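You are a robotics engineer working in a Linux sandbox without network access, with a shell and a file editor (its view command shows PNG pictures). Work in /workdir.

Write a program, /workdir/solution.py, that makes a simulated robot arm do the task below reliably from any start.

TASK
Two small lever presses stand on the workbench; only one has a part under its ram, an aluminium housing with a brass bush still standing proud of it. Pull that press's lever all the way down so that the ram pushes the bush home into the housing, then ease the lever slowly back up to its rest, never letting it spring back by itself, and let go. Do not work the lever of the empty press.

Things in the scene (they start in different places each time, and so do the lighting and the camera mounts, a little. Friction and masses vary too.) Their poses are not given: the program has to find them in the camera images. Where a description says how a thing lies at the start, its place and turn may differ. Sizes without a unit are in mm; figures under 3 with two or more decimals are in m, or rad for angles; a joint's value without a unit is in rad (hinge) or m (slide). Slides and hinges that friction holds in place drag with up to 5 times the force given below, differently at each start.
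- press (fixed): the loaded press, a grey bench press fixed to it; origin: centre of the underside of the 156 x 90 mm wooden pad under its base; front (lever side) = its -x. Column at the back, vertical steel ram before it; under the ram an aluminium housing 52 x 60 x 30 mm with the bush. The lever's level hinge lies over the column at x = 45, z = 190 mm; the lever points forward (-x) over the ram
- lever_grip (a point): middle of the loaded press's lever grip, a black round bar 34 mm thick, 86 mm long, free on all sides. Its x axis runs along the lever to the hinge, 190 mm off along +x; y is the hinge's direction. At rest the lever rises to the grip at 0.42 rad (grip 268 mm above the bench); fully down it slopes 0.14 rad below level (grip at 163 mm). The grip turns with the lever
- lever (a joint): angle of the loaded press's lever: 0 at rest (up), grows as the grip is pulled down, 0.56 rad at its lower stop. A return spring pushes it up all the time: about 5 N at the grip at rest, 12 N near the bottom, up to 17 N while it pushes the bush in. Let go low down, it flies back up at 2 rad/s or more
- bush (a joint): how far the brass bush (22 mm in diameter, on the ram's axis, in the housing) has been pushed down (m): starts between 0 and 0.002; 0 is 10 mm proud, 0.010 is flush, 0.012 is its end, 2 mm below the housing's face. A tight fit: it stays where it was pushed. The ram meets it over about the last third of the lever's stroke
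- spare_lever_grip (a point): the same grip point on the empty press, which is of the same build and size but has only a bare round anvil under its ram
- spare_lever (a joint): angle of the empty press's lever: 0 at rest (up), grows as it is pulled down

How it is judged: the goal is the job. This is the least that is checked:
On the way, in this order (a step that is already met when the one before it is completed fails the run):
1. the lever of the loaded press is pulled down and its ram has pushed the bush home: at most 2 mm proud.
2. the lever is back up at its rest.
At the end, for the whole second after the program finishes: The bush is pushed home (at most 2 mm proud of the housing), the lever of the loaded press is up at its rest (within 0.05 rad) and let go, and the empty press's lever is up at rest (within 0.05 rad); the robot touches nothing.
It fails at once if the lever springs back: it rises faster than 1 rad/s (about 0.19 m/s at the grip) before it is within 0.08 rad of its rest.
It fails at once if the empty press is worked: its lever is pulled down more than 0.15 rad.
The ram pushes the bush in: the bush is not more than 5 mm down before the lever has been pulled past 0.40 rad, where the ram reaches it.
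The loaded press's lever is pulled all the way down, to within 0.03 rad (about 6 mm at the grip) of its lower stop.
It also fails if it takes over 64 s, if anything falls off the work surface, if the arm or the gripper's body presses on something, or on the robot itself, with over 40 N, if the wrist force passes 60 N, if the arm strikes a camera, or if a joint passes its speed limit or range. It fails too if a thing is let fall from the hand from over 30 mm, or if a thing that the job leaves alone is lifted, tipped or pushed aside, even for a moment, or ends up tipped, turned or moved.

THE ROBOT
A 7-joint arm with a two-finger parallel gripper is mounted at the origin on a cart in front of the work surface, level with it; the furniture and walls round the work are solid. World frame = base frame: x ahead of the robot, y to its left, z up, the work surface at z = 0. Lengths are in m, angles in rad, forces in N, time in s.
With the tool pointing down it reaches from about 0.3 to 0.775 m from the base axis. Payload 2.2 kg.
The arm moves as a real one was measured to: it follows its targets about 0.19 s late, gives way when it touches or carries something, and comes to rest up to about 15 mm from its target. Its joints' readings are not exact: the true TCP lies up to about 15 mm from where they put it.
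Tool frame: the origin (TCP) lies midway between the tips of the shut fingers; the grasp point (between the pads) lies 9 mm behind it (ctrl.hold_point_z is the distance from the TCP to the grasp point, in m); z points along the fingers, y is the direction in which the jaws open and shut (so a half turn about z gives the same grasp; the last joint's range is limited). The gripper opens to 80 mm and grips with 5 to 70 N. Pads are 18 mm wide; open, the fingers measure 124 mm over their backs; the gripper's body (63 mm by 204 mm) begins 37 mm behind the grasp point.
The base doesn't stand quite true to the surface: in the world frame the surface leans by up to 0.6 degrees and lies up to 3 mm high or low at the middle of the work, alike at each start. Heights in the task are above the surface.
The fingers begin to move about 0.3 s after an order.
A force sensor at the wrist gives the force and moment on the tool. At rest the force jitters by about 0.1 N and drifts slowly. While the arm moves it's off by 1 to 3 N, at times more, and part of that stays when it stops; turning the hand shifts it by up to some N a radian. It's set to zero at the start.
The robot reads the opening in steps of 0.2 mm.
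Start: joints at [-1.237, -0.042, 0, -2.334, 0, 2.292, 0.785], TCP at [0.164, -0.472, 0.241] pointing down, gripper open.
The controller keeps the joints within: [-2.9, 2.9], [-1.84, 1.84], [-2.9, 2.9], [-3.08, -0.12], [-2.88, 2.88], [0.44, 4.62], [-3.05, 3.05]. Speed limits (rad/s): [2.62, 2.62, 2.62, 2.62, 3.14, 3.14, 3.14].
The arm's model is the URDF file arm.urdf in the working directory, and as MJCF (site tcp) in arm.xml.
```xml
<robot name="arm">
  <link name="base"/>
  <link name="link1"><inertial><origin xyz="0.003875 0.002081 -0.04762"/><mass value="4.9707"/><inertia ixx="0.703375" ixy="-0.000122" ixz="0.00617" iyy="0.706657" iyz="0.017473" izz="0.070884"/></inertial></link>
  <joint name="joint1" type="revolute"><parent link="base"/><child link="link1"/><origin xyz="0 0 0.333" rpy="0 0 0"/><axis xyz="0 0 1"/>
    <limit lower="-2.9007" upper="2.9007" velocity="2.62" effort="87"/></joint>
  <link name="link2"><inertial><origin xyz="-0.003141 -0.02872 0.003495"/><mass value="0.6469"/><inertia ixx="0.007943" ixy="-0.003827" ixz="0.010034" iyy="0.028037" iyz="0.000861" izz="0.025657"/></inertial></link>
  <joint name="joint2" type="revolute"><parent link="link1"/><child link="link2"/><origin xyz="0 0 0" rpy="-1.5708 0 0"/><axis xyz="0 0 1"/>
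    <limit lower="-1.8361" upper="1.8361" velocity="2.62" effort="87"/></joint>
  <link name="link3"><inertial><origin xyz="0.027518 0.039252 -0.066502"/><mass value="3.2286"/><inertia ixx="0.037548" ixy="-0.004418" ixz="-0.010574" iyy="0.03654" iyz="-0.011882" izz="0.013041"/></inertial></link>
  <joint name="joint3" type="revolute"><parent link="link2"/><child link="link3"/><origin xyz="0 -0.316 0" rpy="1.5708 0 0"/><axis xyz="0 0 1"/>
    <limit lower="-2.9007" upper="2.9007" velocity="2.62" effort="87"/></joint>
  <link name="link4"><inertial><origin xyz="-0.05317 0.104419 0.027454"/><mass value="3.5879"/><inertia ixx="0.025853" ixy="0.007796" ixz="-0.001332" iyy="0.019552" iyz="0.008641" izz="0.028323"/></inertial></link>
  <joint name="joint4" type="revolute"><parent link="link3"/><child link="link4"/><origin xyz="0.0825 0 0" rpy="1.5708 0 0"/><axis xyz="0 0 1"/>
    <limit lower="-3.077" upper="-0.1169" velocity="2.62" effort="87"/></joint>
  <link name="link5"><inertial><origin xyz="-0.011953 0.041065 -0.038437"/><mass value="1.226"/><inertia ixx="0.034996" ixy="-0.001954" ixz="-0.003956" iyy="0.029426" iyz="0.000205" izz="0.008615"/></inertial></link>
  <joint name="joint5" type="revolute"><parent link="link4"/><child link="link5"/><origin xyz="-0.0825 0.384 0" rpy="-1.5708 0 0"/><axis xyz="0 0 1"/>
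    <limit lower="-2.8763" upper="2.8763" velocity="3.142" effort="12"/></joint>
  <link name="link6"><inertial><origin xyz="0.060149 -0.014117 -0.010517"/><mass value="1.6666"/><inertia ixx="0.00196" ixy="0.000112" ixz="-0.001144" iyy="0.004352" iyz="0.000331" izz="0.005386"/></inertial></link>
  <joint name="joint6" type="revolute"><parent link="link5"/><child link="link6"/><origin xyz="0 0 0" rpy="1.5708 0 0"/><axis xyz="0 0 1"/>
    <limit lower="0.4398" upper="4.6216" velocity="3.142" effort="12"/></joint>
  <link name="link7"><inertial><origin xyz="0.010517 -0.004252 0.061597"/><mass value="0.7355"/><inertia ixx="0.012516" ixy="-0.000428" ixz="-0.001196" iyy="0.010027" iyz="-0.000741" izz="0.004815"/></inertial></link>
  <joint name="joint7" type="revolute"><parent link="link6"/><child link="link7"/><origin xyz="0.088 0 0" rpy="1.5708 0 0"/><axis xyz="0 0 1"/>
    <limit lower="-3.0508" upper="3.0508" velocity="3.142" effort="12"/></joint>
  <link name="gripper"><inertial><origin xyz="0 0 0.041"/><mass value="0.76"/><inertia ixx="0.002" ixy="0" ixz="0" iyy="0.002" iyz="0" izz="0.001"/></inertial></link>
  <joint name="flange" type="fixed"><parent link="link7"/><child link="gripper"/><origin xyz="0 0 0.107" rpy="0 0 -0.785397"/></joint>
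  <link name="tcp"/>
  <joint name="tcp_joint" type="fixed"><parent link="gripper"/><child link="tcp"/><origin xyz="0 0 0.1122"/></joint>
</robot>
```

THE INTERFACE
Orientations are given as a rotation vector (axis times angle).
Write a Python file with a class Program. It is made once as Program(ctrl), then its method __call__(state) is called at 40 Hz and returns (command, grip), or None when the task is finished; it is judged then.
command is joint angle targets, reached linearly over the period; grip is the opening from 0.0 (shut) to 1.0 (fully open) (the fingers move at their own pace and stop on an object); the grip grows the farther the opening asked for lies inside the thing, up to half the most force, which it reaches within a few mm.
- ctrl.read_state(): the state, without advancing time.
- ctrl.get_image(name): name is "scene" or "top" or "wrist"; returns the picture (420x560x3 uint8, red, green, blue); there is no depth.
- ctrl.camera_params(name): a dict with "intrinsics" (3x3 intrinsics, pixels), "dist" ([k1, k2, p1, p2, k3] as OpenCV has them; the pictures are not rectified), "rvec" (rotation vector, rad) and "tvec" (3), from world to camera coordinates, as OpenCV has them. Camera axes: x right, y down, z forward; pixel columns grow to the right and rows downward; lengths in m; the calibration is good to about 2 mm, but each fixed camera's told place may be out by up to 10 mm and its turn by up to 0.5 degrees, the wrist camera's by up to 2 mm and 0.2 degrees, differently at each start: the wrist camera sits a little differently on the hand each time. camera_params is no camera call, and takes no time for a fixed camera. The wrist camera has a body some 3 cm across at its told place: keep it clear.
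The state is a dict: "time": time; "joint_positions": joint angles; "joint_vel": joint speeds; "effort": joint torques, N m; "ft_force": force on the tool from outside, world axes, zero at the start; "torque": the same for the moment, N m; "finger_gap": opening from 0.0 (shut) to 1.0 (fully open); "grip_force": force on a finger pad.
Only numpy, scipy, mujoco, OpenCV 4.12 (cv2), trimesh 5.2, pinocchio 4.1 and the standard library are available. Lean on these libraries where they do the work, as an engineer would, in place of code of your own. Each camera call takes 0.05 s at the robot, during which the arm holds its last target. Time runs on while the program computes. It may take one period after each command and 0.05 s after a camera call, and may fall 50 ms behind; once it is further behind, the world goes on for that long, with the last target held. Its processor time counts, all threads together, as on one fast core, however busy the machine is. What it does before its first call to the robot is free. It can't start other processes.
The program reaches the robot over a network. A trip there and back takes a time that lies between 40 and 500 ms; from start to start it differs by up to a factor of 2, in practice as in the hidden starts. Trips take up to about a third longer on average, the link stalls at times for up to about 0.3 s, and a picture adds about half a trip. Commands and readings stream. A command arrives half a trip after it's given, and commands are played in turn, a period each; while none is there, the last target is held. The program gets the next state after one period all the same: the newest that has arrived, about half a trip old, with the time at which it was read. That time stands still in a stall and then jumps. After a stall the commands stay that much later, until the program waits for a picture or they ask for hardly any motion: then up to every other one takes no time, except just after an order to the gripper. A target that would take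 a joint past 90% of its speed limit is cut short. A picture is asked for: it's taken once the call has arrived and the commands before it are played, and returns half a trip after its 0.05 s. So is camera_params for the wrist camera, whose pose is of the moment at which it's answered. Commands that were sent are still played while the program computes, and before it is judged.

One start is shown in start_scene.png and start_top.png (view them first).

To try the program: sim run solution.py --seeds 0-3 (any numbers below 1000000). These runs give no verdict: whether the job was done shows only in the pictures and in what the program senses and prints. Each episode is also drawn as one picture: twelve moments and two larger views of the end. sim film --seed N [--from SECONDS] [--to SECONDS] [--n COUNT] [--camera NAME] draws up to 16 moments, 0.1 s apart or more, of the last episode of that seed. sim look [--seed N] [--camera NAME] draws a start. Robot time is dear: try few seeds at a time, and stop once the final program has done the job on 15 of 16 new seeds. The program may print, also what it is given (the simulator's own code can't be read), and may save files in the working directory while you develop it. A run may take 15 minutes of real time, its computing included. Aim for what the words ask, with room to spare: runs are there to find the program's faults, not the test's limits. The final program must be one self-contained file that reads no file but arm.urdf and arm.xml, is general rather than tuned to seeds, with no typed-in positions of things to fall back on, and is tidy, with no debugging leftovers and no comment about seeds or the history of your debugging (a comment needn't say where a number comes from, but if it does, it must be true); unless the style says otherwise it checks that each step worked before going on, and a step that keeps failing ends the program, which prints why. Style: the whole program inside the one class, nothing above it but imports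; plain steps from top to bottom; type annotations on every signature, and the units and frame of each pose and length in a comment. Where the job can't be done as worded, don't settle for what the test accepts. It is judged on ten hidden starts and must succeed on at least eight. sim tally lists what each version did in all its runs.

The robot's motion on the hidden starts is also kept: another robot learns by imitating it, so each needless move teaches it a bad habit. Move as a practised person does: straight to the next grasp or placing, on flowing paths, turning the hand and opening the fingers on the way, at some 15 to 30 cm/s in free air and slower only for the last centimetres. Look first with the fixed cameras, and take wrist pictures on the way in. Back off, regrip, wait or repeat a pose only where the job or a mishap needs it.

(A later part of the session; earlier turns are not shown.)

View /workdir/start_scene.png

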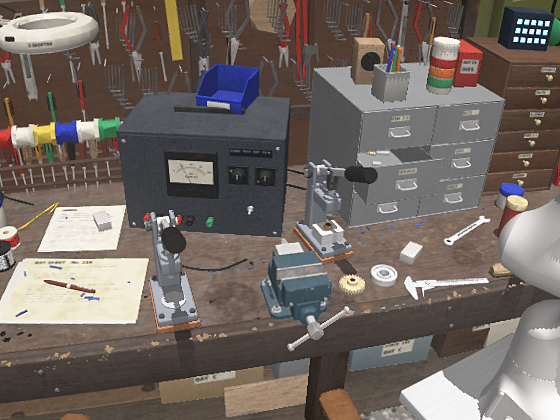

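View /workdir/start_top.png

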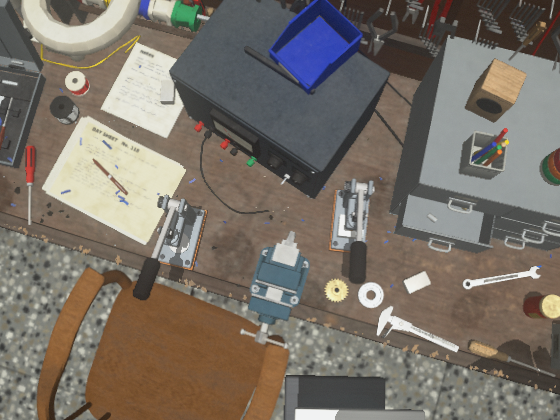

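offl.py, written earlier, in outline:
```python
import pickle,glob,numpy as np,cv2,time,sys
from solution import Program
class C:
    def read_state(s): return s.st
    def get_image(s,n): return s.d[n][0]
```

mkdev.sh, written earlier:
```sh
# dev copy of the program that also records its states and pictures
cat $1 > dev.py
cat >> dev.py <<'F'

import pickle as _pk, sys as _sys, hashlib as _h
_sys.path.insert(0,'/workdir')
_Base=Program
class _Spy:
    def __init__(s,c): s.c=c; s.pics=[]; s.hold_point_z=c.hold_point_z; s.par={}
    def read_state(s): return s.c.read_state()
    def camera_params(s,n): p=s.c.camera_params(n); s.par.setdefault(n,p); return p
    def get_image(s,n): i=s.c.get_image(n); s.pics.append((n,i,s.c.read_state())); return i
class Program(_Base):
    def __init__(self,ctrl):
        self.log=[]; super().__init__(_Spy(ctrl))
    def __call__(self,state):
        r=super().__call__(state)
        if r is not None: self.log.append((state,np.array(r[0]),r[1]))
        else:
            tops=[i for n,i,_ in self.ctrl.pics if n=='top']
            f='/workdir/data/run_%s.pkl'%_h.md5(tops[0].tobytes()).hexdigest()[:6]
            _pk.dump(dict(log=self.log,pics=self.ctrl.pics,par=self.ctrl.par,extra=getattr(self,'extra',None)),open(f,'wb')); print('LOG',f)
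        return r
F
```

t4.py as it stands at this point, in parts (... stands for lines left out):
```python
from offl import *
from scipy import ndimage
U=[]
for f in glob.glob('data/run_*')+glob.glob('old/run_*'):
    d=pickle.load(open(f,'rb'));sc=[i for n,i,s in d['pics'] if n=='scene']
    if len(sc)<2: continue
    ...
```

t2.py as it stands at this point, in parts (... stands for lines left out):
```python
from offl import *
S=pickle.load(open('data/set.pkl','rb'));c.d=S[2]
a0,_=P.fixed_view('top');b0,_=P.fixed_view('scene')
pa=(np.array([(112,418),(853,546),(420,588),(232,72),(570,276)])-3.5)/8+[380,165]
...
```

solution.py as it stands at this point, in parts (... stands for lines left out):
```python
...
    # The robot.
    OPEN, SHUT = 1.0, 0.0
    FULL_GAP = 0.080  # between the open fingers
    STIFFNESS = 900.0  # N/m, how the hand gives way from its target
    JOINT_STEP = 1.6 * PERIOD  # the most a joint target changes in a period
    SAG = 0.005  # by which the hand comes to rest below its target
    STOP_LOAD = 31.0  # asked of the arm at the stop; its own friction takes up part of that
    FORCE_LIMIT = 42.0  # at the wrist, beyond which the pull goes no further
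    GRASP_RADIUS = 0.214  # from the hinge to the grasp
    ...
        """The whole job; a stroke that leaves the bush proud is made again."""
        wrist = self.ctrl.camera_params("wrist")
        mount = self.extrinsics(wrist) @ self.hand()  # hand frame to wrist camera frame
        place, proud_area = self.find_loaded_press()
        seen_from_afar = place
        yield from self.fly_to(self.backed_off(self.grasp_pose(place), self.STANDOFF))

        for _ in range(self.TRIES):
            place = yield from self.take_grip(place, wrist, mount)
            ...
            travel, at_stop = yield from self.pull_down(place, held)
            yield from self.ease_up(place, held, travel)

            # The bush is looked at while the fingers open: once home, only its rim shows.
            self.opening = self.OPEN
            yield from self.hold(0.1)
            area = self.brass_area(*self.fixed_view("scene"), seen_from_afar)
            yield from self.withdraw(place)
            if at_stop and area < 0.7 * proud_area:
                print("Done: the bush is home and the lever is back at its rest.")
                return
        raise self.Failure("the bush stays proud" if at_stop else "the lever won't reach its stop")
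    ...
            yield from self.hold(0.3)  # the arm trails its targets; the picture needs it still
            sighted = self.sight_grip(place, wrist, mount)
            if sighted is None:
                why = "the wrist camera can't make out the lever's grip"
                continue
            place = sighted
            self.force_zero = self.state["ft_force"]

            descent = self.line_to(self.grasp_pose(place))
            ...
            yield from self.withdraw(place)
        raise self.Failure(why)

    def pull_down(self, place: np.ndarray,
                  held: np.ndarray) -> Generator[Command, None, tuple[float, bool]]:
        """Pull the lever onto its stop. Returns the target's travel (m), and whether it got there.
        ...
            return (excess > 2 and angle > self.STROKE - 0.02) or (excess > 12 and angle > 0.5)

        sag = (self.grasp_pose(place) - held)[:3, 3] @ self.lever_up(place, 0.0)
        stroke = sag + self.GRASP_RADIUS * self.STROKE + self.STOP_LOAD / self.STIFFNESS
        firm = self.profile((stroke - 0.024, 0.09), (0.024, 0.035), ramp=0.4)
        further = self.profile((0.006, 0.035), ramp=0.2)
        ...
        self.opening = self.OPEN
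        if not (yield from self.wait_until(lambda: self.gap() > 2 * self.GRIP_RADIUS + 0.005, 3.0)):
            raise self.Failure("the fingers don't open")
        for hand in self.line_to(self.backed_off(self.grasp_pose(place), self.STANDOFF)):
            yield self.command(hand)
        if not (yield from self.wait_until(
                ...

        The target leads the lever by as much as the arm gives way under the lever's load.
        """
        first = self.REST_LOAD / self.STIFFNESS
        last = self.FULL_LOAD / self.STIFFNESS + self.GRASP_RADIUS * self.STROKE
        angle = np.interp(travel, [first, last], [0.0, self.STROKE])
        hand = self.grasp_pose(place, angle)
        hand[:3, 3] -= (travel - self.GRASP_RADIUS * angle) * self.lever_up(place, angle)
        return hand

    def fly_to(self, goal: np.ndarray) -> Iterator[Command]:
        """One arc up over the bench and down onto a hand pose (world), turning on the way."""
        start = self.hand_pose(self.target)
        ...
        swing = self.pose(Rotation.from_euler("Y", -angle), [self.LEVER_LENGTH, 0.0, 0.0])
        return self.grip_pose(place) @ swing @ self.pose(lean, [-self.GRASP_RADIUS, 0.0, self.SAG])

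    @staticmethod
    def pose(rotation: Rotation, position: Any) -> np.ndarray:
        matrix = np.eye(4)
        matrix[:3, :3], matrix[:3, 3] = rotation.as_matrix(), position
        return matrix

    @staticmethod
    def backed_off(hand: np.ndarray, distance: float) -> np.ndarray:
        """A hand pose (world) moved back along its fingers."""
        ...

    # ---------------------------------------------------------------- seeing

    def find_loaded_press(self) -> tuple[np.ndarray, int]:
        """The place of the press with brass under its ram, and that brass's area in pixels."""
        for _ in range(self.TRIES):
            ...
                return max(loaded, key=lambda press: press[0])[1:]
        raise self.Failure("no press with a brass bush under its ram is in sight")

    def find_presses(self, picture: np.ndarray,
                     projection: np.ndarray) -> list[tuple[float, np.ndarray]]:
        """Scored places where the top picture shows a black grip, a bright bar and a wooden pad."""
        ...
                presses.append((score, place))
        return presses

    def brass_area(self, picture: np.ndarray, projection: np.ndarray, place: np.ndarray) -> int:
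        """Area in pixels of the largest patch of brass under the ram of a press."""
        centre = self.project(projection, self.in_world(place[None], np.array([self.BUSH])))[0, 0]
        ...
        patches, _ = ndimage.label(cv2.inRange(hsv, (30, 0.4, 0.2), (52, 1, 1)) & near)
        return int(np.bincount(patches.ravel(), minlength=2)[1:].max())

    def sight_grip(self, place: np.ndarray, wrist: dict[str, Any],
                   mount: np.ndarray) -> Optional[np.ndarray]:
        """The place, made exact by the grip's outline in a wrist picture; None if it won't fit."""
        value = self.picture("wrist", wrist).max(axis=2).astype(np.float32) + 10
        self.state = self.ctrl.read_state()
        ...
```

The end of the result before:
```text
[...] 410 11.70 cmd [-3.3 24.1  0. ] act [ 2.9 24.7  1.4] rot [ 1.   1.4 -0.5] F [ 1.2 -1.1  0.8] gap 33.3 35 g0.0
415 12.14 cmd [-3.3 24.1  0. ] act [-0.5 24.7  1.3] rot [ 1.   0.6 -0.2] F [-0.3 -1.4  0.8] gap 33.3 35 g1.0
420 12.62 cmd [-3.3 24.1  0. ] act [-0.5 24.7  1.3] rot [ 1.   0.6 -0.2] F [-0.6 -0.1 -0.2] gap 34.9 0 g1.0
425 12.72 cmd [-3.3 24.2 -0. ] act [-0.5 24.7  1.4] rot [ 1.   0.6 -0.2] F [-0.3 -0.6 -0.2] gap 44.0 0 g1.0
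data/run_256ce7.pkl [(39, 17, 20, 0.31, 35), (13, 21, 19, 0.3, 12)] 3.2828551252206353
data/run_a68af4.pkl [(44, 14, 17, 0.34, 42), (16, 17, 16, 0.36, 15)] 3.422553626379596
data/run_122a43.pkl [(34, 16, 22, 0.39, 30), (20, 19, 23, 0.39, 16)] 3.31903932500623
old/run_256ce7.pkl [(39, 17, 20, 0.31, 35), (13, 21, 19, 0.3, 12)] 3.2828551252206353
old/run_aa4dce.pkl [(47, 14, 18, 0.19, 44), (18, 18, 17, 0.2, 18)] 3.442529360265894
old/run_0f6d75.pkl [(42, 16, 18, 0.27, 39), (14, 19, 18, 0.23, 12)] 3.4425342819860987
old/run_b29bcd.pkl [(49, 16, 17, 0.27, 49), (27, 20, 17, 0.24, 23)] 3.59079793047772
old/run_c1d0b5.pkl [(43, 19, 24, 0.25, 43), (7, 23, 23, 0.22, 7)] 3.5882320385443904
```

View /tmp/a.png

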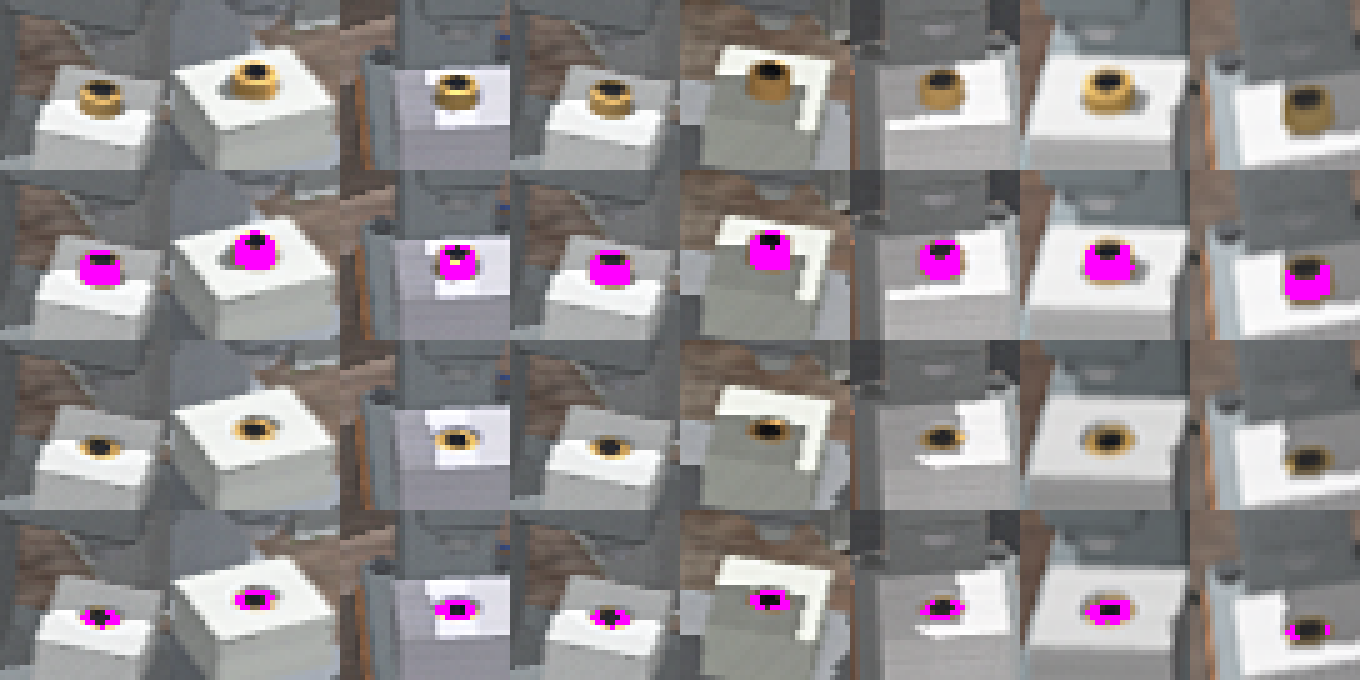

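```bash
cd /workdir; python - <<'E'
s=open('solution.py').read()
def rep(a,b):
    global s
    assert a in s,a
    s=s.replace(a,b)
rep('''        place, proud_area = self.find_loaded_press()
        seen_from_afar = place
        yield from self.fly_to(self.backed_off(self.grasp_pose(place), self.STANDOFF))
''','''        place, bush, before = self.find_loaded_press()
        yield from self.fly_to(self.standoff_pose(place))
''')
rep('''            # The bush is looked at while the fingers open: once home, only its rim shows.
''','''            # The bush is looked at while the fingers open.
''')
rep('''            area = self.brass_area(*self.fixed_view("scene"), seen_from_afar)
''','''            sunk = self.bush_sunk(place, bush, before)
''')
rep('''            if at_stop and area < 0.7 * proud_area:
                print("Done: the bush is home and the lever is back at its rest.")''','''            if at_stop and sunk > 0.006:
                print(f"Done: the lever met its stop and the bush sank about {1000 * sunk:.0f} mm.")''')
rep('''outline in a wrist''','''outline in a wrist''')
rep('''                why = "the wrist camera can't make out the lever's grip"
''','''                why = "the wrist camera can't make out the lever's grip"
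                for hand in self.line_to(self.backed_off(self.hand_pose(self.target), 0.025)):
                    yield self.command(hand)
''')
rep("self.line_to(self.backed_off(self.grasp_pose(place), self.STANDOFF))","self.line_to(self.standoff_pose(place))")
rep('''    @staticmethod
    def pose(''','''    def standoff_pose(self, place: np.ndarray) -> np.ndarray:
        """Hand target (world) over the middle of the grip, from where the wrist camera sees it."""
        hand = self.backed_off(self.grasp_pose(place), self.STANDOFF)
        hand[:3, 3] += (self.GRASP_RADIUS - self.LEVER_LENGTH) * self.grip_pose(place)[:3, 0]
        return hand

    @staticmethod
    def pose(''')
rep("    STIFFNESS = 900.0  # N/m, how the hand gives way from its target\n","    GIVE = 0.0023  # m by which the hand yields from its target, per N and per m of reach\n")
rep("STOP_LOAD = 31.0  # asked of the arm at the stop; its own friction takes up part of that","STOP_LOAD = 26.0  # with which the lever is pressed onto its stop")
rep("self.STOP_LOAD / self.STIFFNESS","self.give(place, self.STOP_LOAD)")
rep("self.REST_LOAD / self.STIFFNESS","self.give(place, self.REST_LOAD)")
rep("self.FULL_LOAD / self.STIFFNESS","self.give(place, self.FULL_LOAD)")
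rep('''    def fly_to(''','''    def give(self, place: np.ndarray, load: float) -> float:
        """How far the hand yields from its target under a load, at that press."""
        return self.GIVE * load * np.hypot(place[0], place[1])

    def fly_to(''')
a=s.index("    def find_loaded_press");b=s.index("    def find_presses")
s=s[:a]+'''    def find_loaded_press(self) -> tuple[np.ndarray, np.ndarray, np.ndarray]:
        """The place of the press with brass under its ram, that brass's mask, and the scene picture."""
        for _ in range(self.TRIES):
            presses = self.find_presses(*self.fixed_view("top"))
            scene, projection = self.fixed_view("scene")
            loaded = []
            for score, place in presses:
                brass = self.brass_patch(scene, projection, place)
                if 15 <= brass.sum() <= 120:  # pixels
                    loaded.append((score + min(brass.sum(), 30) / 10, place, brass))
            if loaded:
                _, place, brass = max(loaded, key=lambda press: press[0])
                return place, brass, scene
        raise self.Failure("no press with a brass bush under its ram is in sight")

'''+s[b:]
a=s.index("    def brass_area");b=s.index("    def sight_grip")
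s=s[:a]+'''    def brass_patch(self, picture: np.ndarray, projection: np.ndarray,
                    place: np.ndarray) -> np.ndarray:
        """Mask of the largest patch of brass under the ram of a press."""
        centre = self.project(projection, self.in_world(place[None], np.array([self.BUSH])))[0, 0]
        near = cv2.circle(np.zeros(picture.shape[:2], np.uint8), centre.astype(int), 17, 255, -1)
        hsv = cv2.cvtColor(picture.astype(np.float32) / 255, cv2.COLOR_RGB2HSV)
        patches, _ = ndimage.label(cv2.inRange(hsv, (30, 0.4, 0.2), (52, 1, 1)) & near)
        return patches == 1 + np.bincount(patches.ravel(), minlength=2)[1:].argmax()

    def bush_sunk(self, place: np.ndarray, bush: np.ndarray, before: np.ndarray) -> float:
        """How far the bush's dark bore has dropped since the scene picture `before`.

        `bush` is the mask of its brass in that picture.
        """
        now, projection = self.fixed_view("scene")
        zone = ndimage.binary_dilation(bush, iterations=2)
        ends = np.array([self.BUSH, np.add(self.BUSH, [0.0, 0.0, -0.01])])  # press frame
        rows = self.project(projection, self.in_world(place[None], ends))[0, :, 1]
        return (self.bore_row(now, zone) - self.bore_row(before, zone)) * 0.01 / (rows[1] - rows[0])

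    @staticmethod
    def bore_row(picture: np.ndarray, zone: np.ndarray) -> float:
        """Pixel row of the darkest small spot within a mask."""
        light = np.log(picture.max(axis=2).astype(np.float32) + 10)
        spots = (cv2.GaussianBlur(light, (0, 0), 2.5) - cv2.GaussianBlur(light, (0, 0), 1.0)) * zone
        return ndimage.center_of_mass(np.maximum(spots - 0.7 * spots.max(), 0))[0]

'''+s[b:]
open('solution.py','w').write(s)
s=open('mkdev.sh').read()
a=s.index("    def brass_area");b=s.index("    def pull_down")
open('mkdev.sh','w').write(s[:a]+s[b:])
E
cat > t4.py <<'E'
from offl import *
from scipy import ndimage
for f in glob.glob('data/run_*')+glob.glob('old/run_*'):
    d=pickle.load(open(f,'rb'));sc=[i for n,i,s in d['pics'] if n=='scene']
    if len(sc)<2: continue
    c.d={n:(i,d['par'][n]) for n,i,s in d['pics'][::-1]};r=P.find_loaded_press();c.d={'scene':(sc[-1],d['par']['scene'])};t=time.process_time();print(f,P.bush_sunk(*r),time.process_time()-t)
S=pickle.load(open('data/set.pkl','rb'));o=[]
for s,d in S.items():
    c.d=d;p,b,im=P.find_loaded_press();o.append(P.bore_row(im,ndimage.binary_dilation(b,iterations=2))-np.nonzero(b)[0].max())
print(np.sort(o).round(1))
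E
python t4.py; cat solution.py; awk 'length>100' solution.py
```

```text
data/run_256ce7.pkl 0.010837745683397453 0.016738063999999886
data/run_a68af4.pkl 0.010601774839650196 0.016933853000000054
data/run_122a43.pkl 0.010071777587255798 0.016691173999999975
old/run_256ce7.pkl 0.010957311785914735 0.01584754399999988
old/run_aa4dce.pkl 0.01148065968687206 0.01583318399999989
old/run_0f6d75.pkl 0.01001248723971302 0.016402583999999942
old/run_b29bcd.pkl 0.010272655736522432 0.01697448300000004
old/run_c1d0b5.pkl 0.010571368587652816 0.01661147400000007
[-7.1 -7.  -7.  -6.7 -6.5 -6.5 -6.5 -6.4 -6.4 -6.3 -6.2 -6.2 -6.2 -6.2 -6.1 -6.1 -6.1 -6.  -6.  -5.9 -5.9 -5.8 -5.8 -5.7 -5.6 -5.6 -5.6 -5.6 -5.5 -5.5 -5.5
 -5.5 -5.5 -5.5 -5.5 -5.5 -5.4 -5.4 -5.4 -5.4 -5.3 -5.3 -5.3 -5.3 -5.3 -5.3 -5.3 -5.2 -5.2 -5.1 -5.1 -5.1 -5.  -5.  -5.  -5.  -5.  -5.  -5.  -4.9 -4.9 -4.9
 -4.8 -4.8 -4.8 -4.8 -4.7 -4.7 -4.6 -4.6 -4.5 -4.5]
from typing import Any, Callable, Generator, Iterator, Optional

import cv2
import mujoco
import numpy as np
from scipy import ndimage, optimize
from scipy.spatial.transform import Rotation, Slerp


class Program:
    """Works the lever of the loaded press: down to its stop, and gently back up.

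    Lengths are in m, angles in rad, forces in N, times in s. A pose is a 4x4 matrix.
    World frame: the robot's base.
    Press frame: under the middle of the wooden pad, x from the lever's side to the column, z up.
    Grip frame: middle of the lever's grip, x along the lever to the hinge, y along the hinge.
    Hand frame: the tool's axes at the grasp point between the pads.
    A place is (x, y, z, yaw) of a grip at rest, in the world frame.
    A projection is the 3x4 matrix from the world frame to an undistorted picture's pixels.
    """

    Command = tuple[np.ndarray, float]  # joint targets, finger opening 0..1

    PERIOD = 0.025
    TRIES = 3

    # The press.
    GRIP_HEIGHT = 0.268  # above the bench, at rest
    GRIP_RADIUS = 0.017
    GRIP_HALF_LENGTH = 0.043
    LEVER_LENGTH = 0.190  # grip to hinge
    REST_SLOPE = 0.42  # of the lever at rest
    STROKE = 0.56  # from rest to the lower stop
    HINGE_X = 0.045  # press frame
    PAD_HALF_SIZE = (0.078, 0.045)  # press frame x, y
    BUSH = (-0.020, 0.0, 0.066)  # press frame, middle of its proud part
    REST_LOAD, FULL_LOAD = 5.0, 17.0  # the lever's push at the grip: at rest, and at most

    # The robot.
    OPEN, SHUT = 1.0, 0.0
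    FULL_GAP = 0.080  # between the open fingers
    GIVE = 0.0023  # m by which the hand yields from its target, per N and per m of reach
    JOINT_STEP = 1.6 * PERIOD  # the most a joint target changes in a period
    SAG = 0.005  # by which the hand comes to rest below its target
    STOP_LOAD = 26.0  # with which the lever is pressed onto its stop
    FORCE_LIMIT = 42.0  # at the wrist, beyond which the pull goes no further
    GRASP_RADIUS = 0.214  # from the hinge to the grasp
    PITCH, ROLL = 0.24, 0.28  # the hand's lean off square to the lever; its most lean about it
    STANDOFF = 0.10  # back along the fingers from the grasp, where the wrist camera looks from

    class Failure(Exception):
        """A step did not work; the text says why."""

    def __init__(self, ctrl: Any) -> None:
        cv2.setNumThreads(1)
        self.model = mujoco.MjModel.from_xml_path("arm.xml")
        self.data = mujoco.MjData(self.model)
        self.ctrl = ctrl
        self.state: dict[str, Any] = ctrl.read_state()
        self.target = np.array(self.state["joint_positions"])  # the latest joint targets
        self.opening = self.OPEN  # the latest order to the fingers
        self.force_zero = np.zeros(3)  # world, what the wrist sensor reads with the hand free
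        self.steps = self.job()

    def __call__(self, state: dict[str, Any]) -> Optional[Command]:
        self.state = state
        try:
            return next(self.steps, None)
        except self.Failure as why:
            print(f"Stopped: {why}")
            return None

    # ---------------------------------------------------------------- the job

    def job(self) -> Iterator[Command]:
        """The whole job; a stroke that leaves the bush proud is made again."""
        wrist = self.ctrl.camera_params("wrist")
        mount = self.extrinsics(wrist) @ self.hand()  # hand frame to wrist camera frame
        place, bush, before = self.find_loaded_press()
        yield from self.fly_to(self.standoff_pose(place))

        for _ in range(self.TRIES):
            place = yield from self.take_grip(place, wrist, mount)
            held = self.hand()
            travel, at_stop = yield from self.pull_down(place, held)
            yield from self.ease_up(place, held, travel)

            # The bush is looked at while the fingers open.
            self.opening = self.OPEN
            yield from self.hold(0.1)
            sunk = self.bush_sunk(place, bush, before)
            yield from self.withdraw(place)
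            if at_stop and sunk > 0.006:
                print(f"Done: the lever met its stop and the bush sank about {1000 * sunk:.0f} mm.")
                return
        raise self.Failure("the bush stays proud" if at_stop else "the lever won't reach its stop")

    def take_grip(self, place: np.ndarray, wrist: dict[str, Any],
                  mount: np.ndarray) -> Generator[Command, None, np.ndarray]:
        """From the standoff: sight the grip, go down and close on it. Returns its exact place."""
        for _ in range(self.TRIES):
            yield from self.hold(0.3)  # the arm trails its targets; the picture needs it still
            sighted = self.sight_grip(place, wrist, mount)
            if sighted is None:
                why = "the wrist camera can't make out the lever's grip"
                for hand in self.line_to(self.backed_off(self.hand_pose(self.target), 0.025)):
                    yield self.command(hand)
                continue
            place = sighted
            self.force_zero = self.state["ft_force"]

            descent = self.line_to(self.grasp_pose(place))
            for step, hand in enumerate(descent):
                if np.linalg.norm(self.force()) > 12:
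                    break
                if (len(descent) - step) * self.PERIOD < 0.3:  # the fingers start this late
                    self.opening = self.SHUT
                yield self.command(hand)
            else:
                yield from self.wait_until(lambda: self.state["grip_force"] > 20, 2.5)
                miss = np.linalg.norm((self.hand() - self.grasp_pose(place))[:3, 3])
                if self.holding() and miss < 0.018:
                    return place
            why = "the fingers don't get hold of the lever's grip"
            yield from self.withdraw(place)
        raise self.Failure(why)

    def pull_down(self, place: np.ndarray,
                  held: np.ndarray) -> Generator[Command, None, tuple[float, bool]]:
        """Pull the lever onto its stop. Returns the target's travel (m), and whether it got there.

        `held` is the hand pose (world) that was read on the grip at rest.
        """
        def at_stop() -> bool:
            # Far enough round, and pushed back harder than the spring and the bush can push.
            angle = self.lever_angle(place, held)
            excess = self.force() @ self.lever_up(place, self.STROKE) - self.FULL_LOAD
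            return (excess > 2 and angle > self.STROKE - 0.02) or (excess > 12 and angle > 0.5)

        sag = (self.grasp_pose(place) - held)[:3, 3] @ self.lever_up(place, 0.0)
        stroke = sag + self.GRASP_RADIUS * self.STROKE + self.give(place, self.STOP_LOAD)
        firm = self.profile((stroke - 0.024, 0.09), (0.024, 0.035), ramp=0.4)
        further = self.profile((0.006, 0.035), ramp=0.2)
        travel = 0.0
        for pull in (firm, further, further, further):
            for travel in travel + pull:
                yield self.command(self.on_arc(place, travel))
                if np.linalg.norm(self.force()) > self.FORCE_LIMIT:
                    return travel, at_stop()
            if (yield from self.wait_until(at_stop, 0.9)):
                return travel, True
        return travel, False

    def ease_up(self, place: np.ndarray, held: np.ndarray, travel: float) -> Iterator[Command]:
        """Lead the lever slowly back to its rest from the target's `travel` (m), still holding it."""
        for goal in (-0.002, -0.008, -0.014):
            for travel in travel - self.profile((travel - goal, 0.07), ramp=0.4):
                yield self.command(self.on_arc(place, travel))
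            if (yield from self.wait_until(lambda: self.lever_angle(place, held) < 0.025, 1.0)):
                return
        raise self.Failure("the lever won't come back to its rest, so it is not let go")

    def withdraw(self, place: np.ndarray) -> Iterator[Command]:
        """Open the fingers and go back to the standoff over the grip."""
        self.opening = self.OPEN
        if not (yield from self.wait_until(lambda: self.gap() > 2 * self.GRIP_RADIUS + 0.005, 3.0)):
            raise self.Failure("the fingers don't open")
        for hand in self.line_to(self.standoff_pose(place)):
            yield self.command(hand)
        if not (yield from self.wait_until(
                lambda: np.linalg.norm(self.hand()[:3, 3] - place[:3]) > 0.06, 2.0)):
            raise self.Failure("the hand doesn't come clear of the lever")

    # ---------------------------------------------------------------- feeling

    def force(self) -> np.ndarray:
        """Force (world) on the hand."""
        return self.state["ft_force"] - self.force_zero

    def gap(self) -> float:
        return self.state["finger_gap"] * self.FULL_GAP

    def holding(self) -> bool:
        return self.state["grip_force"] > 20 and abs(self.gap() - 2 * self.GRIP_RADIUS) < 0.004

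    def lever_angle(self, place: np.ndarray, held: np.ndarray) -> float:
        """How far the hand has gone down round the hinge from the hand pose `held` (world)."""
        x, _, z = self.grip_pose(place)[:3, :3].T @ (self.hand() - held)[:3, 3]  # grip frame
        return float(np.arctan2(-z, self.GRASP_RADIUS - x))

    # ---------------------------------------------------------------- moving

    def on_arc(self, place: np.ndarray, travel: float) -> np.ndarray:
        """Hand target (world) `travel` m along the stroke from the grasp.

        The target leads the lever by as much as the arm gives way under the lever's load.
        """
        first = self.give(place, self.REST_LOAD)
        last = self.give(place, self.FULL_LOAD) + self.GRASP_RADIUS * self.STROKE
        angle = np.interp(travel, [first, last], [0.0, self.STROKE])
        hand = self.grasp_pose(place, angle)
        hand[:3, 3] -= (travel - self.GRASP_RADIUS * angle) * self.lever_up(place, angle)
        return hand

    def give(self, place: np.ndarray, load: float) -> float:
        """How far the hand yields from its target under a load, at that press."""
        return self.GIVE * load * np.hypot(place[0], place[1])

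    def fly_to(self, goal: np.ndarray) -> Iterator[Command]:
        """One arc up over the bench and down onto a hand pose (world), turning on the way."""
        start = self.hand_pose(self.target)
        a, d = start[:3, 3], goal[:3, 3]  # a, b, c, d: world, control points of a Bezier curve
        b = np.r_[(a + 0.15 * (d - a))[:2], d[2] + 0.04]
        c = d - 0.07 * goal[:3, 2] + 0.1 * (a - d) * [1, 1, 0]
        t = np.linspace(0, 1, 200)[:, None]
        curve = (1 - t) ** 3 * a + 3 * (1 - t) ** 2 * t * b + 3 * (1 - t) * t**2 * c + t**3 * d
        run = np.r_[0, np.cumsum(np.linalg.norm(np.diff(curve, axis=0), axis=1))]
        turn = Slerp([0, run[-1]], Rotation.from_matrix([start[:3, :3], goal[:3, :3]]))
        for s in self.profile((run[-1], 0.28), ramp=0.7):
            yield self.command(self.pose(turn(s), [np.interp(s, run, x) for x in curve.T]))

    def line_to(self, goal: np.ndarray) -> list[np.ndarray]:
        """Hand poses (world), one a period, on a short straight move to the pose `goal`."""
        start = self.hand_pose(self.target)
        shift = goal[:3, 3] - start[:3, 3]
        turn = Slerp([0, 1], Rotation.from_matrix([start[:3, :3], goal[:3, :3]]))
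        shares = self.profile((1.0, 0.17 / max(np.linalg.norm(shift), 0.01)), ramp=0.5)
        return [self.pose(turn(share), start[:3, 3] + share * shift) for share in shares]

    def hold(self, seconds: float) -> Iterator[Command]:
        for _ in range(round(seconds / self.PERIOD)):
            yield self.target, self.opening

    def wait_until(self, met: Callable[[], bool], seconds: float) -> Generator[Command, None, bool]:
        """Keep the targets until the readings meet a condition; False if not within `seconds`."""
        deadline = self.state["time"] + seconds
        while not met() and self.state["time"] < deadline:
            yield self.target, self.opening
        return met()

    def profile(self, *legs: tuple[float, float], ramp: float) -> np.ndarray:
        """Progress, one value a period, over legs of (length, speed), blended over `ramp` s."""
        counts = [max(1, round(length / speed / self.PERIOD)) for length, speed in legs]
        steps = np.repeat([length / count for (length, _), count in zip(legs, counts)], counts)
        window = np.hanning(round(ramp / self.PERIOD) + 2)[1:-1]
        done = np.cumsum(np.convolve(steps, window))
        return done / done[-1] * sum(length for length, _ in legs)

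    def command(self, goal: np.ndarray) -> Command:
        """The command for a hand pose (world) near the last one; the elbow is drawn upright."""
        q = self.target.copy()
        jacobian = np.zeros((6, 7))
        for _ in range(3):
            now = self.hand_pose(q)
            mujoco.mj_comPos(self.model, self.data)
            body = self.model.site_bodyid[0]
            mujoco.mj_jac(self.model, self.data, jacobian[:3], jacobian[3:], now[:3, 3], body)
            turn = Rotation.from_matrix(goal[:3, :3] @ now[:3, :3].T).as_rotvec()
            error = np.r_[goal[:3, 3] - now[:3, 3], turn]
            drift = -0.01 * q[2] * np.eye(7)[2]
            damped = jacobian @ jacobian.T + 1e-3 * np.eye(6)
            q += drift + jacobian.T @ np.linalg.solve(damped, error - jacobian @ drift)
        q = self.target + np.clip(q - self.target, -self.JOINT_STEP, self.JOINT_STEP)
        self.target = np.clip(q, *(self.model.jnt_range + [0.05, -0.05]).T)
        return self.target, self.opening

    # ---------------------------------------------------------------- poses

    def hand(self) -> np.ndarray:
        """Hand pose (world) by the latest readings."""
        return self.hand_pose(self.state["joint_positions"])

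    def hand_pose(self, joints: np.ndarray) -> np.ndarray:
        """Hand pose (world) at the given joint angles."""
        self.data.qpos[:] = joints
        mujoco.mj_kinematics(self.model, self.data)
        tool = np.eye(4)
        tool[:3, :3], tool[:3, 3] = self.data.site_xmat[0].reshape(3, 3), self.data.site_xpos[0]
        return self.backed_off(tool, self.ctrl.hold_point_z)

    def grip_pose(self, place: np.ndarray) -> np.ndarray:
        """Pose (world) of the grip at rest."""
        return self.pose(Rotation.from_euler("ZY", [place[3], self.REST_SLOPE]), place[:3])

    def lever_up(self, place: np.ndarray, angle: float) -> np.ndarray:
        """Direction (world) in which the spring pushes the grip at a lever angle."""
        return Rotation.from_euler("ZY", [place[3], self.REST_SLOPE - angle]).apply([0.0, 0.0, 1.0])

    def grasp_pose(self, place: np.ndarray, angle: float = 0.0) -> np.ndarray:
        """Hand target (world) on the grip at a lever angle: from above, camera on the hinge's side.

        The hand takes the outer half of the grip and leans towards the robot's base, which keeps
        its wide body away from whatever stands behind the press. It turns half as far as the
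        lever does: a full turn would take the wrist through its straight, singular pose.
        """
        askew = np.arctan2(place[1], place[0]) - place[3]  # of the lever to the arm
        lean = Rotation.from_euler("XYX", [self.ROLL * np.sin(askew), angle / 2 - self.PITCH, np.pi])
        swing = self.pose(Rotation.from_euler("Y", -angle), [self.LEVER_LENGTH, 0.0, 0.0])
        return self.grip_pose(place) @ swing @ self.pose(lean, [-self.GRASP_RADIUS, 0.0, self.SAG])

    def standoff_pose(self, place: np.ndarray) -> np.ndarray:
        """Hand target (world) over the middle of the grip, from where the wrist camera sees it."""
        hand = self.backed_off(self.grasp_pose(place), self.STANDOFF)
        hand[:3, 3] += (self.GRASP_RADIUS - self.LEVER_LENGTH) * self.grip_pose(place)[:3, 0]
        return hand

    @staticmethod
    def pose(rotation: Rotation, position: Any) -> np.ndarray:
        matrix = np.eye(4)
        matrix[:3, :3], matrix[:3, 3] = rotation.as_matrix(), position
        return matrix

    @staticmethod
    def backed_off(hand: np.ndarray, distance: float) -> np.ndarray:
        """A hand pose (world) moved back along its fingers."""
        moved = hand.copy()
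        moved[:3, 3] -= distance * hand[:3, 2]
        return moved

    # ---------------------------------------------------------------- seeing

    def find_loaded_press(self) -> tuple[np.ndarray, np.ndarray, np.ndarray]:
        """The place of the press with brass under its ram, that brass's mask, and the scene picture."""
        for _ in range(self.TRIES):
            presses = self.find_presses(*self.fixed_view("top"))
            scene, projection = self.fixed_view("scene")
            loaded = []
            for score, place in presses:
                brass = self.brass_patch(scene, projection, place)
                if 15 <= brass.sum() <= 120:  # pixels
                    loaded.append((score + min(brass.sum(), 30) / 10, place, brass))
            if loaded:
                _, place, brass = max(loaded, key=lambda press: press[0])
                return place, brass, scene
        raise self.Failure("no press with a brass bush under its ram is in sight")

    def find_presses(self, picture: np.ndarray,
                     projection: np.ndarray) -> list[tuple[float, np.ndarray]]:
        """Scored places where the top picture shows a black grip, a bright bar and a wooden pad."""
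        grey = picture.mean(axis=2, dtype=np.float32) + 10
        light = np.log(grey)
        warmth = (picture[..., 0].astype(np.float32) - picture[..., 2]) / grey
        wood = cv2.morphologyEx(warmth, cv2.MORPH_TOPHAT, np.ones((7, 7)))
        wood = cv2.GaussianBlur(cv2.dilate(np.clip(wood - 0.1, 0, 0.4), np.ones((3, 3))), (0, 0), 1)

        # Probe points, press frame.
        along = np.linspace(-0.034, 0.034, 5)
        on_grip = self.lever_points(along, [-0.012, 0, 0.012])
        round_grip = np.r_[self.lever_points(along, [-0.022, 0.022]),
                           self.lever_points([-0.052, 0.054], [-0.004, 0.004])]
        on_bar = self.lever_points(np.linspace(0.056, self.LEVER_LENGTH, 10), [-0.003, 0.003])
        sides = [(t, side) for t in np.linspace(-1, 1, 9) for side in (-1, 1)]
        ends = [(end, t) for t in np.linspace(-0.75, 0.75, 4) for end in (-1, 1)]
        on_pad = np.pad(np.array(sides + ends) * self.PAD_HALF_SIZE, ((0, 0), (0, 1)),
                        constant_values=0.005)

        def best(places: np.ndarray) -> tuple[float, np.ndarray]:
            grip, rim, bar, pad = (
                self.sample(image, self.project(projection, self.in_world(places, points)))
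                for image, points in
                ((light, on_grip), (light, round_grip), (light, on_bar), (wood, on_pad)))
            dark = (grip.mean(1) + grip.std(1))[:, None]
            score = (np.clip(rim - dark, -0.5, 0.7).mean(1) + 8 * pad.mean(1)
                     + np.clip(bar - dark, -0.5, 1.8).mean(1) - bar.std(1))
            return score.max(), places[score.argmax()]

        # Dark spots within reach, each tried at every turn and a few shifts along the lever.
        spots = cv2.GaussianBlur(light, (0, 0), 14) - cv2.GaussianBlur(light, (0, 0), 5)
        rows, columns = np.nonzero((spots == ndimage.maximum_filter(spots, 15)) & (spots > 0.1))
        plane = np.c_[projection[:, :2], projection[:, 2:] @ [self.GRIP_HEIGHT, 1]]
        seeds = self.project(np.linalg.inv(plane), np.c_[columns, rows])  # world x, y
        yaw, shift = np.meshgrid(np.radians(np.arange(-180, 180, 3)), np.linspace(-0.03, 0.03, 5))
        fan = np.stack([shift * np.cos(yaw), shift * np.sin(yaw), 0 * yaw, yaw], -1).reshape(-1, 4)
        rough = [best(fan + [x, y, self.GRIP_HEIGHT, 0])
                 for x, y in seeds if 0.25 < np.hypot(x, y) < 0.8]

        grid = np.mgrid[-2:3, -2:3, 0:1, -2:3].reshape(4, -1).T * [1, 1, 1, 8]
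        presses = []
        for score, place in sorted(rough, key=lambda fit: -fit[0])[:8]:
            for step in (0.004, 0.004, 0.002, 0.001):
                score, place = best(place + step * grid)
            if score > 1.5:
                presses.append((score, place))
        return presses

    def brass_patch(self, picture: np.ndarray, projection: np.ndarray,
                    place: np.ndarray) -> np.ndarray:
        """Mask of the largest patch of brass under the ram of a press."""
        centre = self.project(projection, self.in_world(place[None], np.array([self.BUSH])))[0, 0]
        near = cv2.circle(np.zeros(picture.shape[:2], np.uint8), centre.astype(int), 17, 255, -1)
        hsv = cv2.cvtColor(picture.astype(np.float32) / 255, cv2.COLOR_RGB2HSV)
        patches, _ = ndimage.label(cv2.inRange(hsv, (30, 0.4, 0.2), (52, 1, 1)) & near)
        return patches == 1 + np.bincount(patches.ravel(), minlength=2)[1:].argmax()

    def bush_sunk(self, place: np.ndarray, bush: np.ndarray, before: np.ndarray) -> float:
        """How far the bush's dark bore has dropped since the scene picture `before`.

        `bush` is the mask of its brass in that picture.
        """
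        now, projection = self.fixed_view("scene")
        zone = ndimage.binary_dilation(bush, iterations=2)
        ends = np.array([self.BUSH, np.add(self.BUSH, [0.0, 0.0, -0.01])])  # press frame
        rows = self.project(projection, self.in_world(place[None], ends))[0, :, 1]
        return (self.bore_row(now, zone) - self.bore_row(before, zone)) * 0.01 / (rows[1] - rows[0])

    @staticmethod
    def bore_row(picture: np.ndarray, zone: np.ndarray) -> float:
        """Pixel row of the darkest small spot within a mask."""
        light = np.log(picture.max(axis=2).astype(np.float32) + 10)
        spots = (cv2.GaussianBlur(light, (0, 0), 2.5) - cv2.GaussianBlur(light, (0, 0), 1.0)) * zone
        return ndimage.center_of_mass(np.maximum(spots - 0.7 * spots.max(), 0))[0]

    def sight_grip(self, place: np.ndarray, wrist: dict[str, Any],
                   mount: np.ndarray) -> Optional[np.ndarray]:
        """The place, made exact by the grip's outline in a wrist picture; None if it won't fit."""
        value = self.picture("wrist", wrist).max(axis=2).astype(np.float32) + 10
        self.state = self.ctrl.read_state()
        view = mount @ np.linalg.inv(self.hand())  # world frame to camera frame
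        projection = wrist["intrinsics"] @ view[:3]

        # Slide the expected outline about the picture: dark inside, lighter all round.
        hull = cv2.convexHull(self.grip_pixels(projection, place).astype(np.int32))[:, 0]
        corner = hull.min(axis=0) - 10
        inside = np.zeros((hull.max(axis=0) + 10 - corner)[::-1], np.float32)
        cv2.fillConvexPoly(inside, hull - corner, 1.0)
        rim = cv2.dilate(inside, np.ones((19, 19))) - inside
        margin = 40  # pixels by which the outline may run off the picture
        light = np.log(np.pad(np.minimum(value, 150), margin, constant_values=100))
        match = cv2.matchTemplate(light, rim / rim.sum() - inside / inside.sum(), cv2.TM_CCORR)
        peaks = np.argwhere(match == ndimage.maximum_filter(match, 31))
        pixel_size = view[2] @ np.r_[place[:3], 1] / wrist["intrinsics"][0, 0]  # m, at the grip
        shifts = [(peak[::-1] - margin - corner) * pixel_size @ view[:2, :3]  # world
                  for peak in sorted(peaks, key=lambda peak: -match[tuple(peak)])]

        smooth = cv2.GaussianBlur(np.sqrt(value), (0, 0), 0.8)
        for shift in [shift for shift in shifts if np.linalg.norm(shift) < 0.05][:4]:
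            fit, share = self.fit_outline(smooth, projection, place + np.r_[shift, 0])
            if share > 0.7 and np.all(np.abs(fit - place) < [0.05, 0.05, 0.03, 0.15]):
                return fit
        return None

    def fit_outline(self, image: np.ndarray, projection: np.ndarray,
                    place: np.ndarray) -> tuple[np.ndarray, float]:
        """The place whose grip lies on dark-to-light edges, and the share of its outline that does."""
        for reach in (20, 12, 8, 5):  # pixels to either side
            pixels = self.grip_pixels(projection, place)
            blend, normals = self.outline(pixels)
            offsets = np.arange(-reach, reach + 0.1, 0.5)
            lines = (blend @ pixels)[:, None] + offsets[:, None] * normals[:, None]
            across = self.sample(image, lines)
            edges = lines[np.arange(len(lines)), (np.gradient(across, axis=1) / across**2).argmax(1)]

            def misses(guess: np.ndarray) -> np.ndarray:
                return ((blend @ self.grip_pixels(projection, guess) - edges) * normals).sum(1)

            place = optimize.least_squares(misses, place, x_scale=[0.001, 0.001, 0.003, 0.01],
                                           loss="soft_l1", f_scale=0.7, max_nfev=12).x
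        return place, float(np.mean(np.abs(misses(place)) < 2))

    def grip_pixels(self, projection: np.ndarray, place: np.ndarray) -> np.ndarray:
        """Pixels of the rings that bound the grip's two chamfered ends."""
        turn = np.linspace(0, 2 * np.pi, 32, endpoint=False)
        chamfer = 0.003
        rings = [np.c_[np.full(len(turn), end * x), r * np.cos(turn), r * np.sin(turn)]  # grip frame
                 for x, r in ((self.GRIP_HALF_LENGTH - chamfer, self.GRIP_RADIUS),
                              (self.GRIP_HALF_LENGTH, self.GRIP_RADIUS - chamfer))
                 for end in (-1, 1)]
        return self.project(projection @ self.grip_pose(place), np.vstack(rings))

    @staticmethod
    def outline(pixels: np.ndarray) -> tuple[np.ndarray, np.ndarray]:
        """Weights that blend pixels into points evenly round their hull, and outward normals."""
        starts = cv2.convexHull(pixels.astype(np.float32), returnPoints=False)[:, 0]
        ends = np.roll(starts, -1)
        sides = pixels[ends] - pixels[starts]
        lengths = np.linalg.norm(sides, axis=1)
        run = np.r_[0, np.cumsum(lengths)]
        spaced = np.interp(np.linspace(0, run[-1], 120, endpoint=False), run, np.arange(len(run)))
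        side, share = spaced.astype(int), spaced[:, None] % 1
        pick = np.eye(len(pixels))
        blend = (1 - share) * pick[starts[side]] + share * pick[ends[side]]
        return blend, sides[side, ::-1] * [1, -1] / lengths[side, None]

    def lever_points(self, along: Any, across: Any) -> np.ndarray:
        """A grid of grip-frame x and y values on the lever at rest, as press-frame points."""
        x, y = (grid.ravel() for grid in np.meshgrid(along, across))
        return np.c_[self.HINGE_X + (x - self.LEVER_LENGTH) * np.cos(self.REST_SLOPE), y,
                     self.GRIP_HEIGHT - x * np.sin(self.REST_SLOPE)]

    def in_world(self, places: np.ndarray, points: np.ndarray) -> np.ndarray:
        """Press-frame points in the world frame, for each of the places."""
        x, y, z = (points - self.lever_points(0, 0)).T
        cos, sin = np.cos(places[:, 3:]), np.sin(places[:, 3:])
        return places[:, None, :3] + np.stack([cos * x - sin * y, sin * x + cos * y, z + 0 * cos], -1)

    def fixed_view(self, name: str) -> tuple[np.ndarray, np.ndarray]:
        """A fixed camera's undistorted picture, and its projection."""
        params = self.ctrl.camera_params(name)
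        return self.picture(name, params), params["intrinsics"] @ self.extrinsics(params)[:3]

    def picture(self, name: str, params: dict[str, Any]) -> np.ndarray:
        return cv2.undistort(self.ctrl.get_image(name), params["intrinsics"], params["dist"])

    def extrinsics(self, params: dict[str, Any]) -> np.ndarray:
        """The transform from the world frame to a camera's frame."""
        return self.pose(Rotation.from_rotvec(params["rvec"]), params["tvec"])

    @staticmethod
    def project(matrix: np.ndarray, points: np.ndarray) -> np.ndarray:
        flat = cv2.perspectiveTransform(points.reshape(1, -1, points.shape[-1]).astype(float), matrix)
        return flat.reshape(*points.shape[:-1], 2)

    @staticmethod
    def sample(image: np.ndarray, pixels: np.ndarray) -> np.ndarray:
        return cv2.remap(image, pixels.astype(np.float32), None, cv2.INTER_LINEAR,
                         borderMode=cv2.BORDER_REPLICATE)
        """Lead the lever slowly back to its rest from the target's `travel` (m), still holding it."""
        lean = Rotation.from_euler("XYX", [self.ROLL * np.sin(askew), angle / 2 - self.PITCH, np.pi])
        """The place of the press with brass under its ram, that brass's mask, and the scene picture."""
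        """The place whose grip lies on dark-to-light edges, and the share of its outline that does."""
            edges = lines[np.arange(len(lines)), (np.gradient(across, axis=1) / across**2).argmax(1)]
        rings = [np.c_[np.full(len(turn), end * x), r * np.cos(turn), r * np.sin(turn)]  # grip frame
        return places[:, None, :3] + np.stack([cos * x - sin * y, sin * x + cos * y, z + 0 * cos], -1)
        flat = cv2.perspectiveTransform(points.reshape(1, -1, points.shape[-1]).astype(float), matrix)
```

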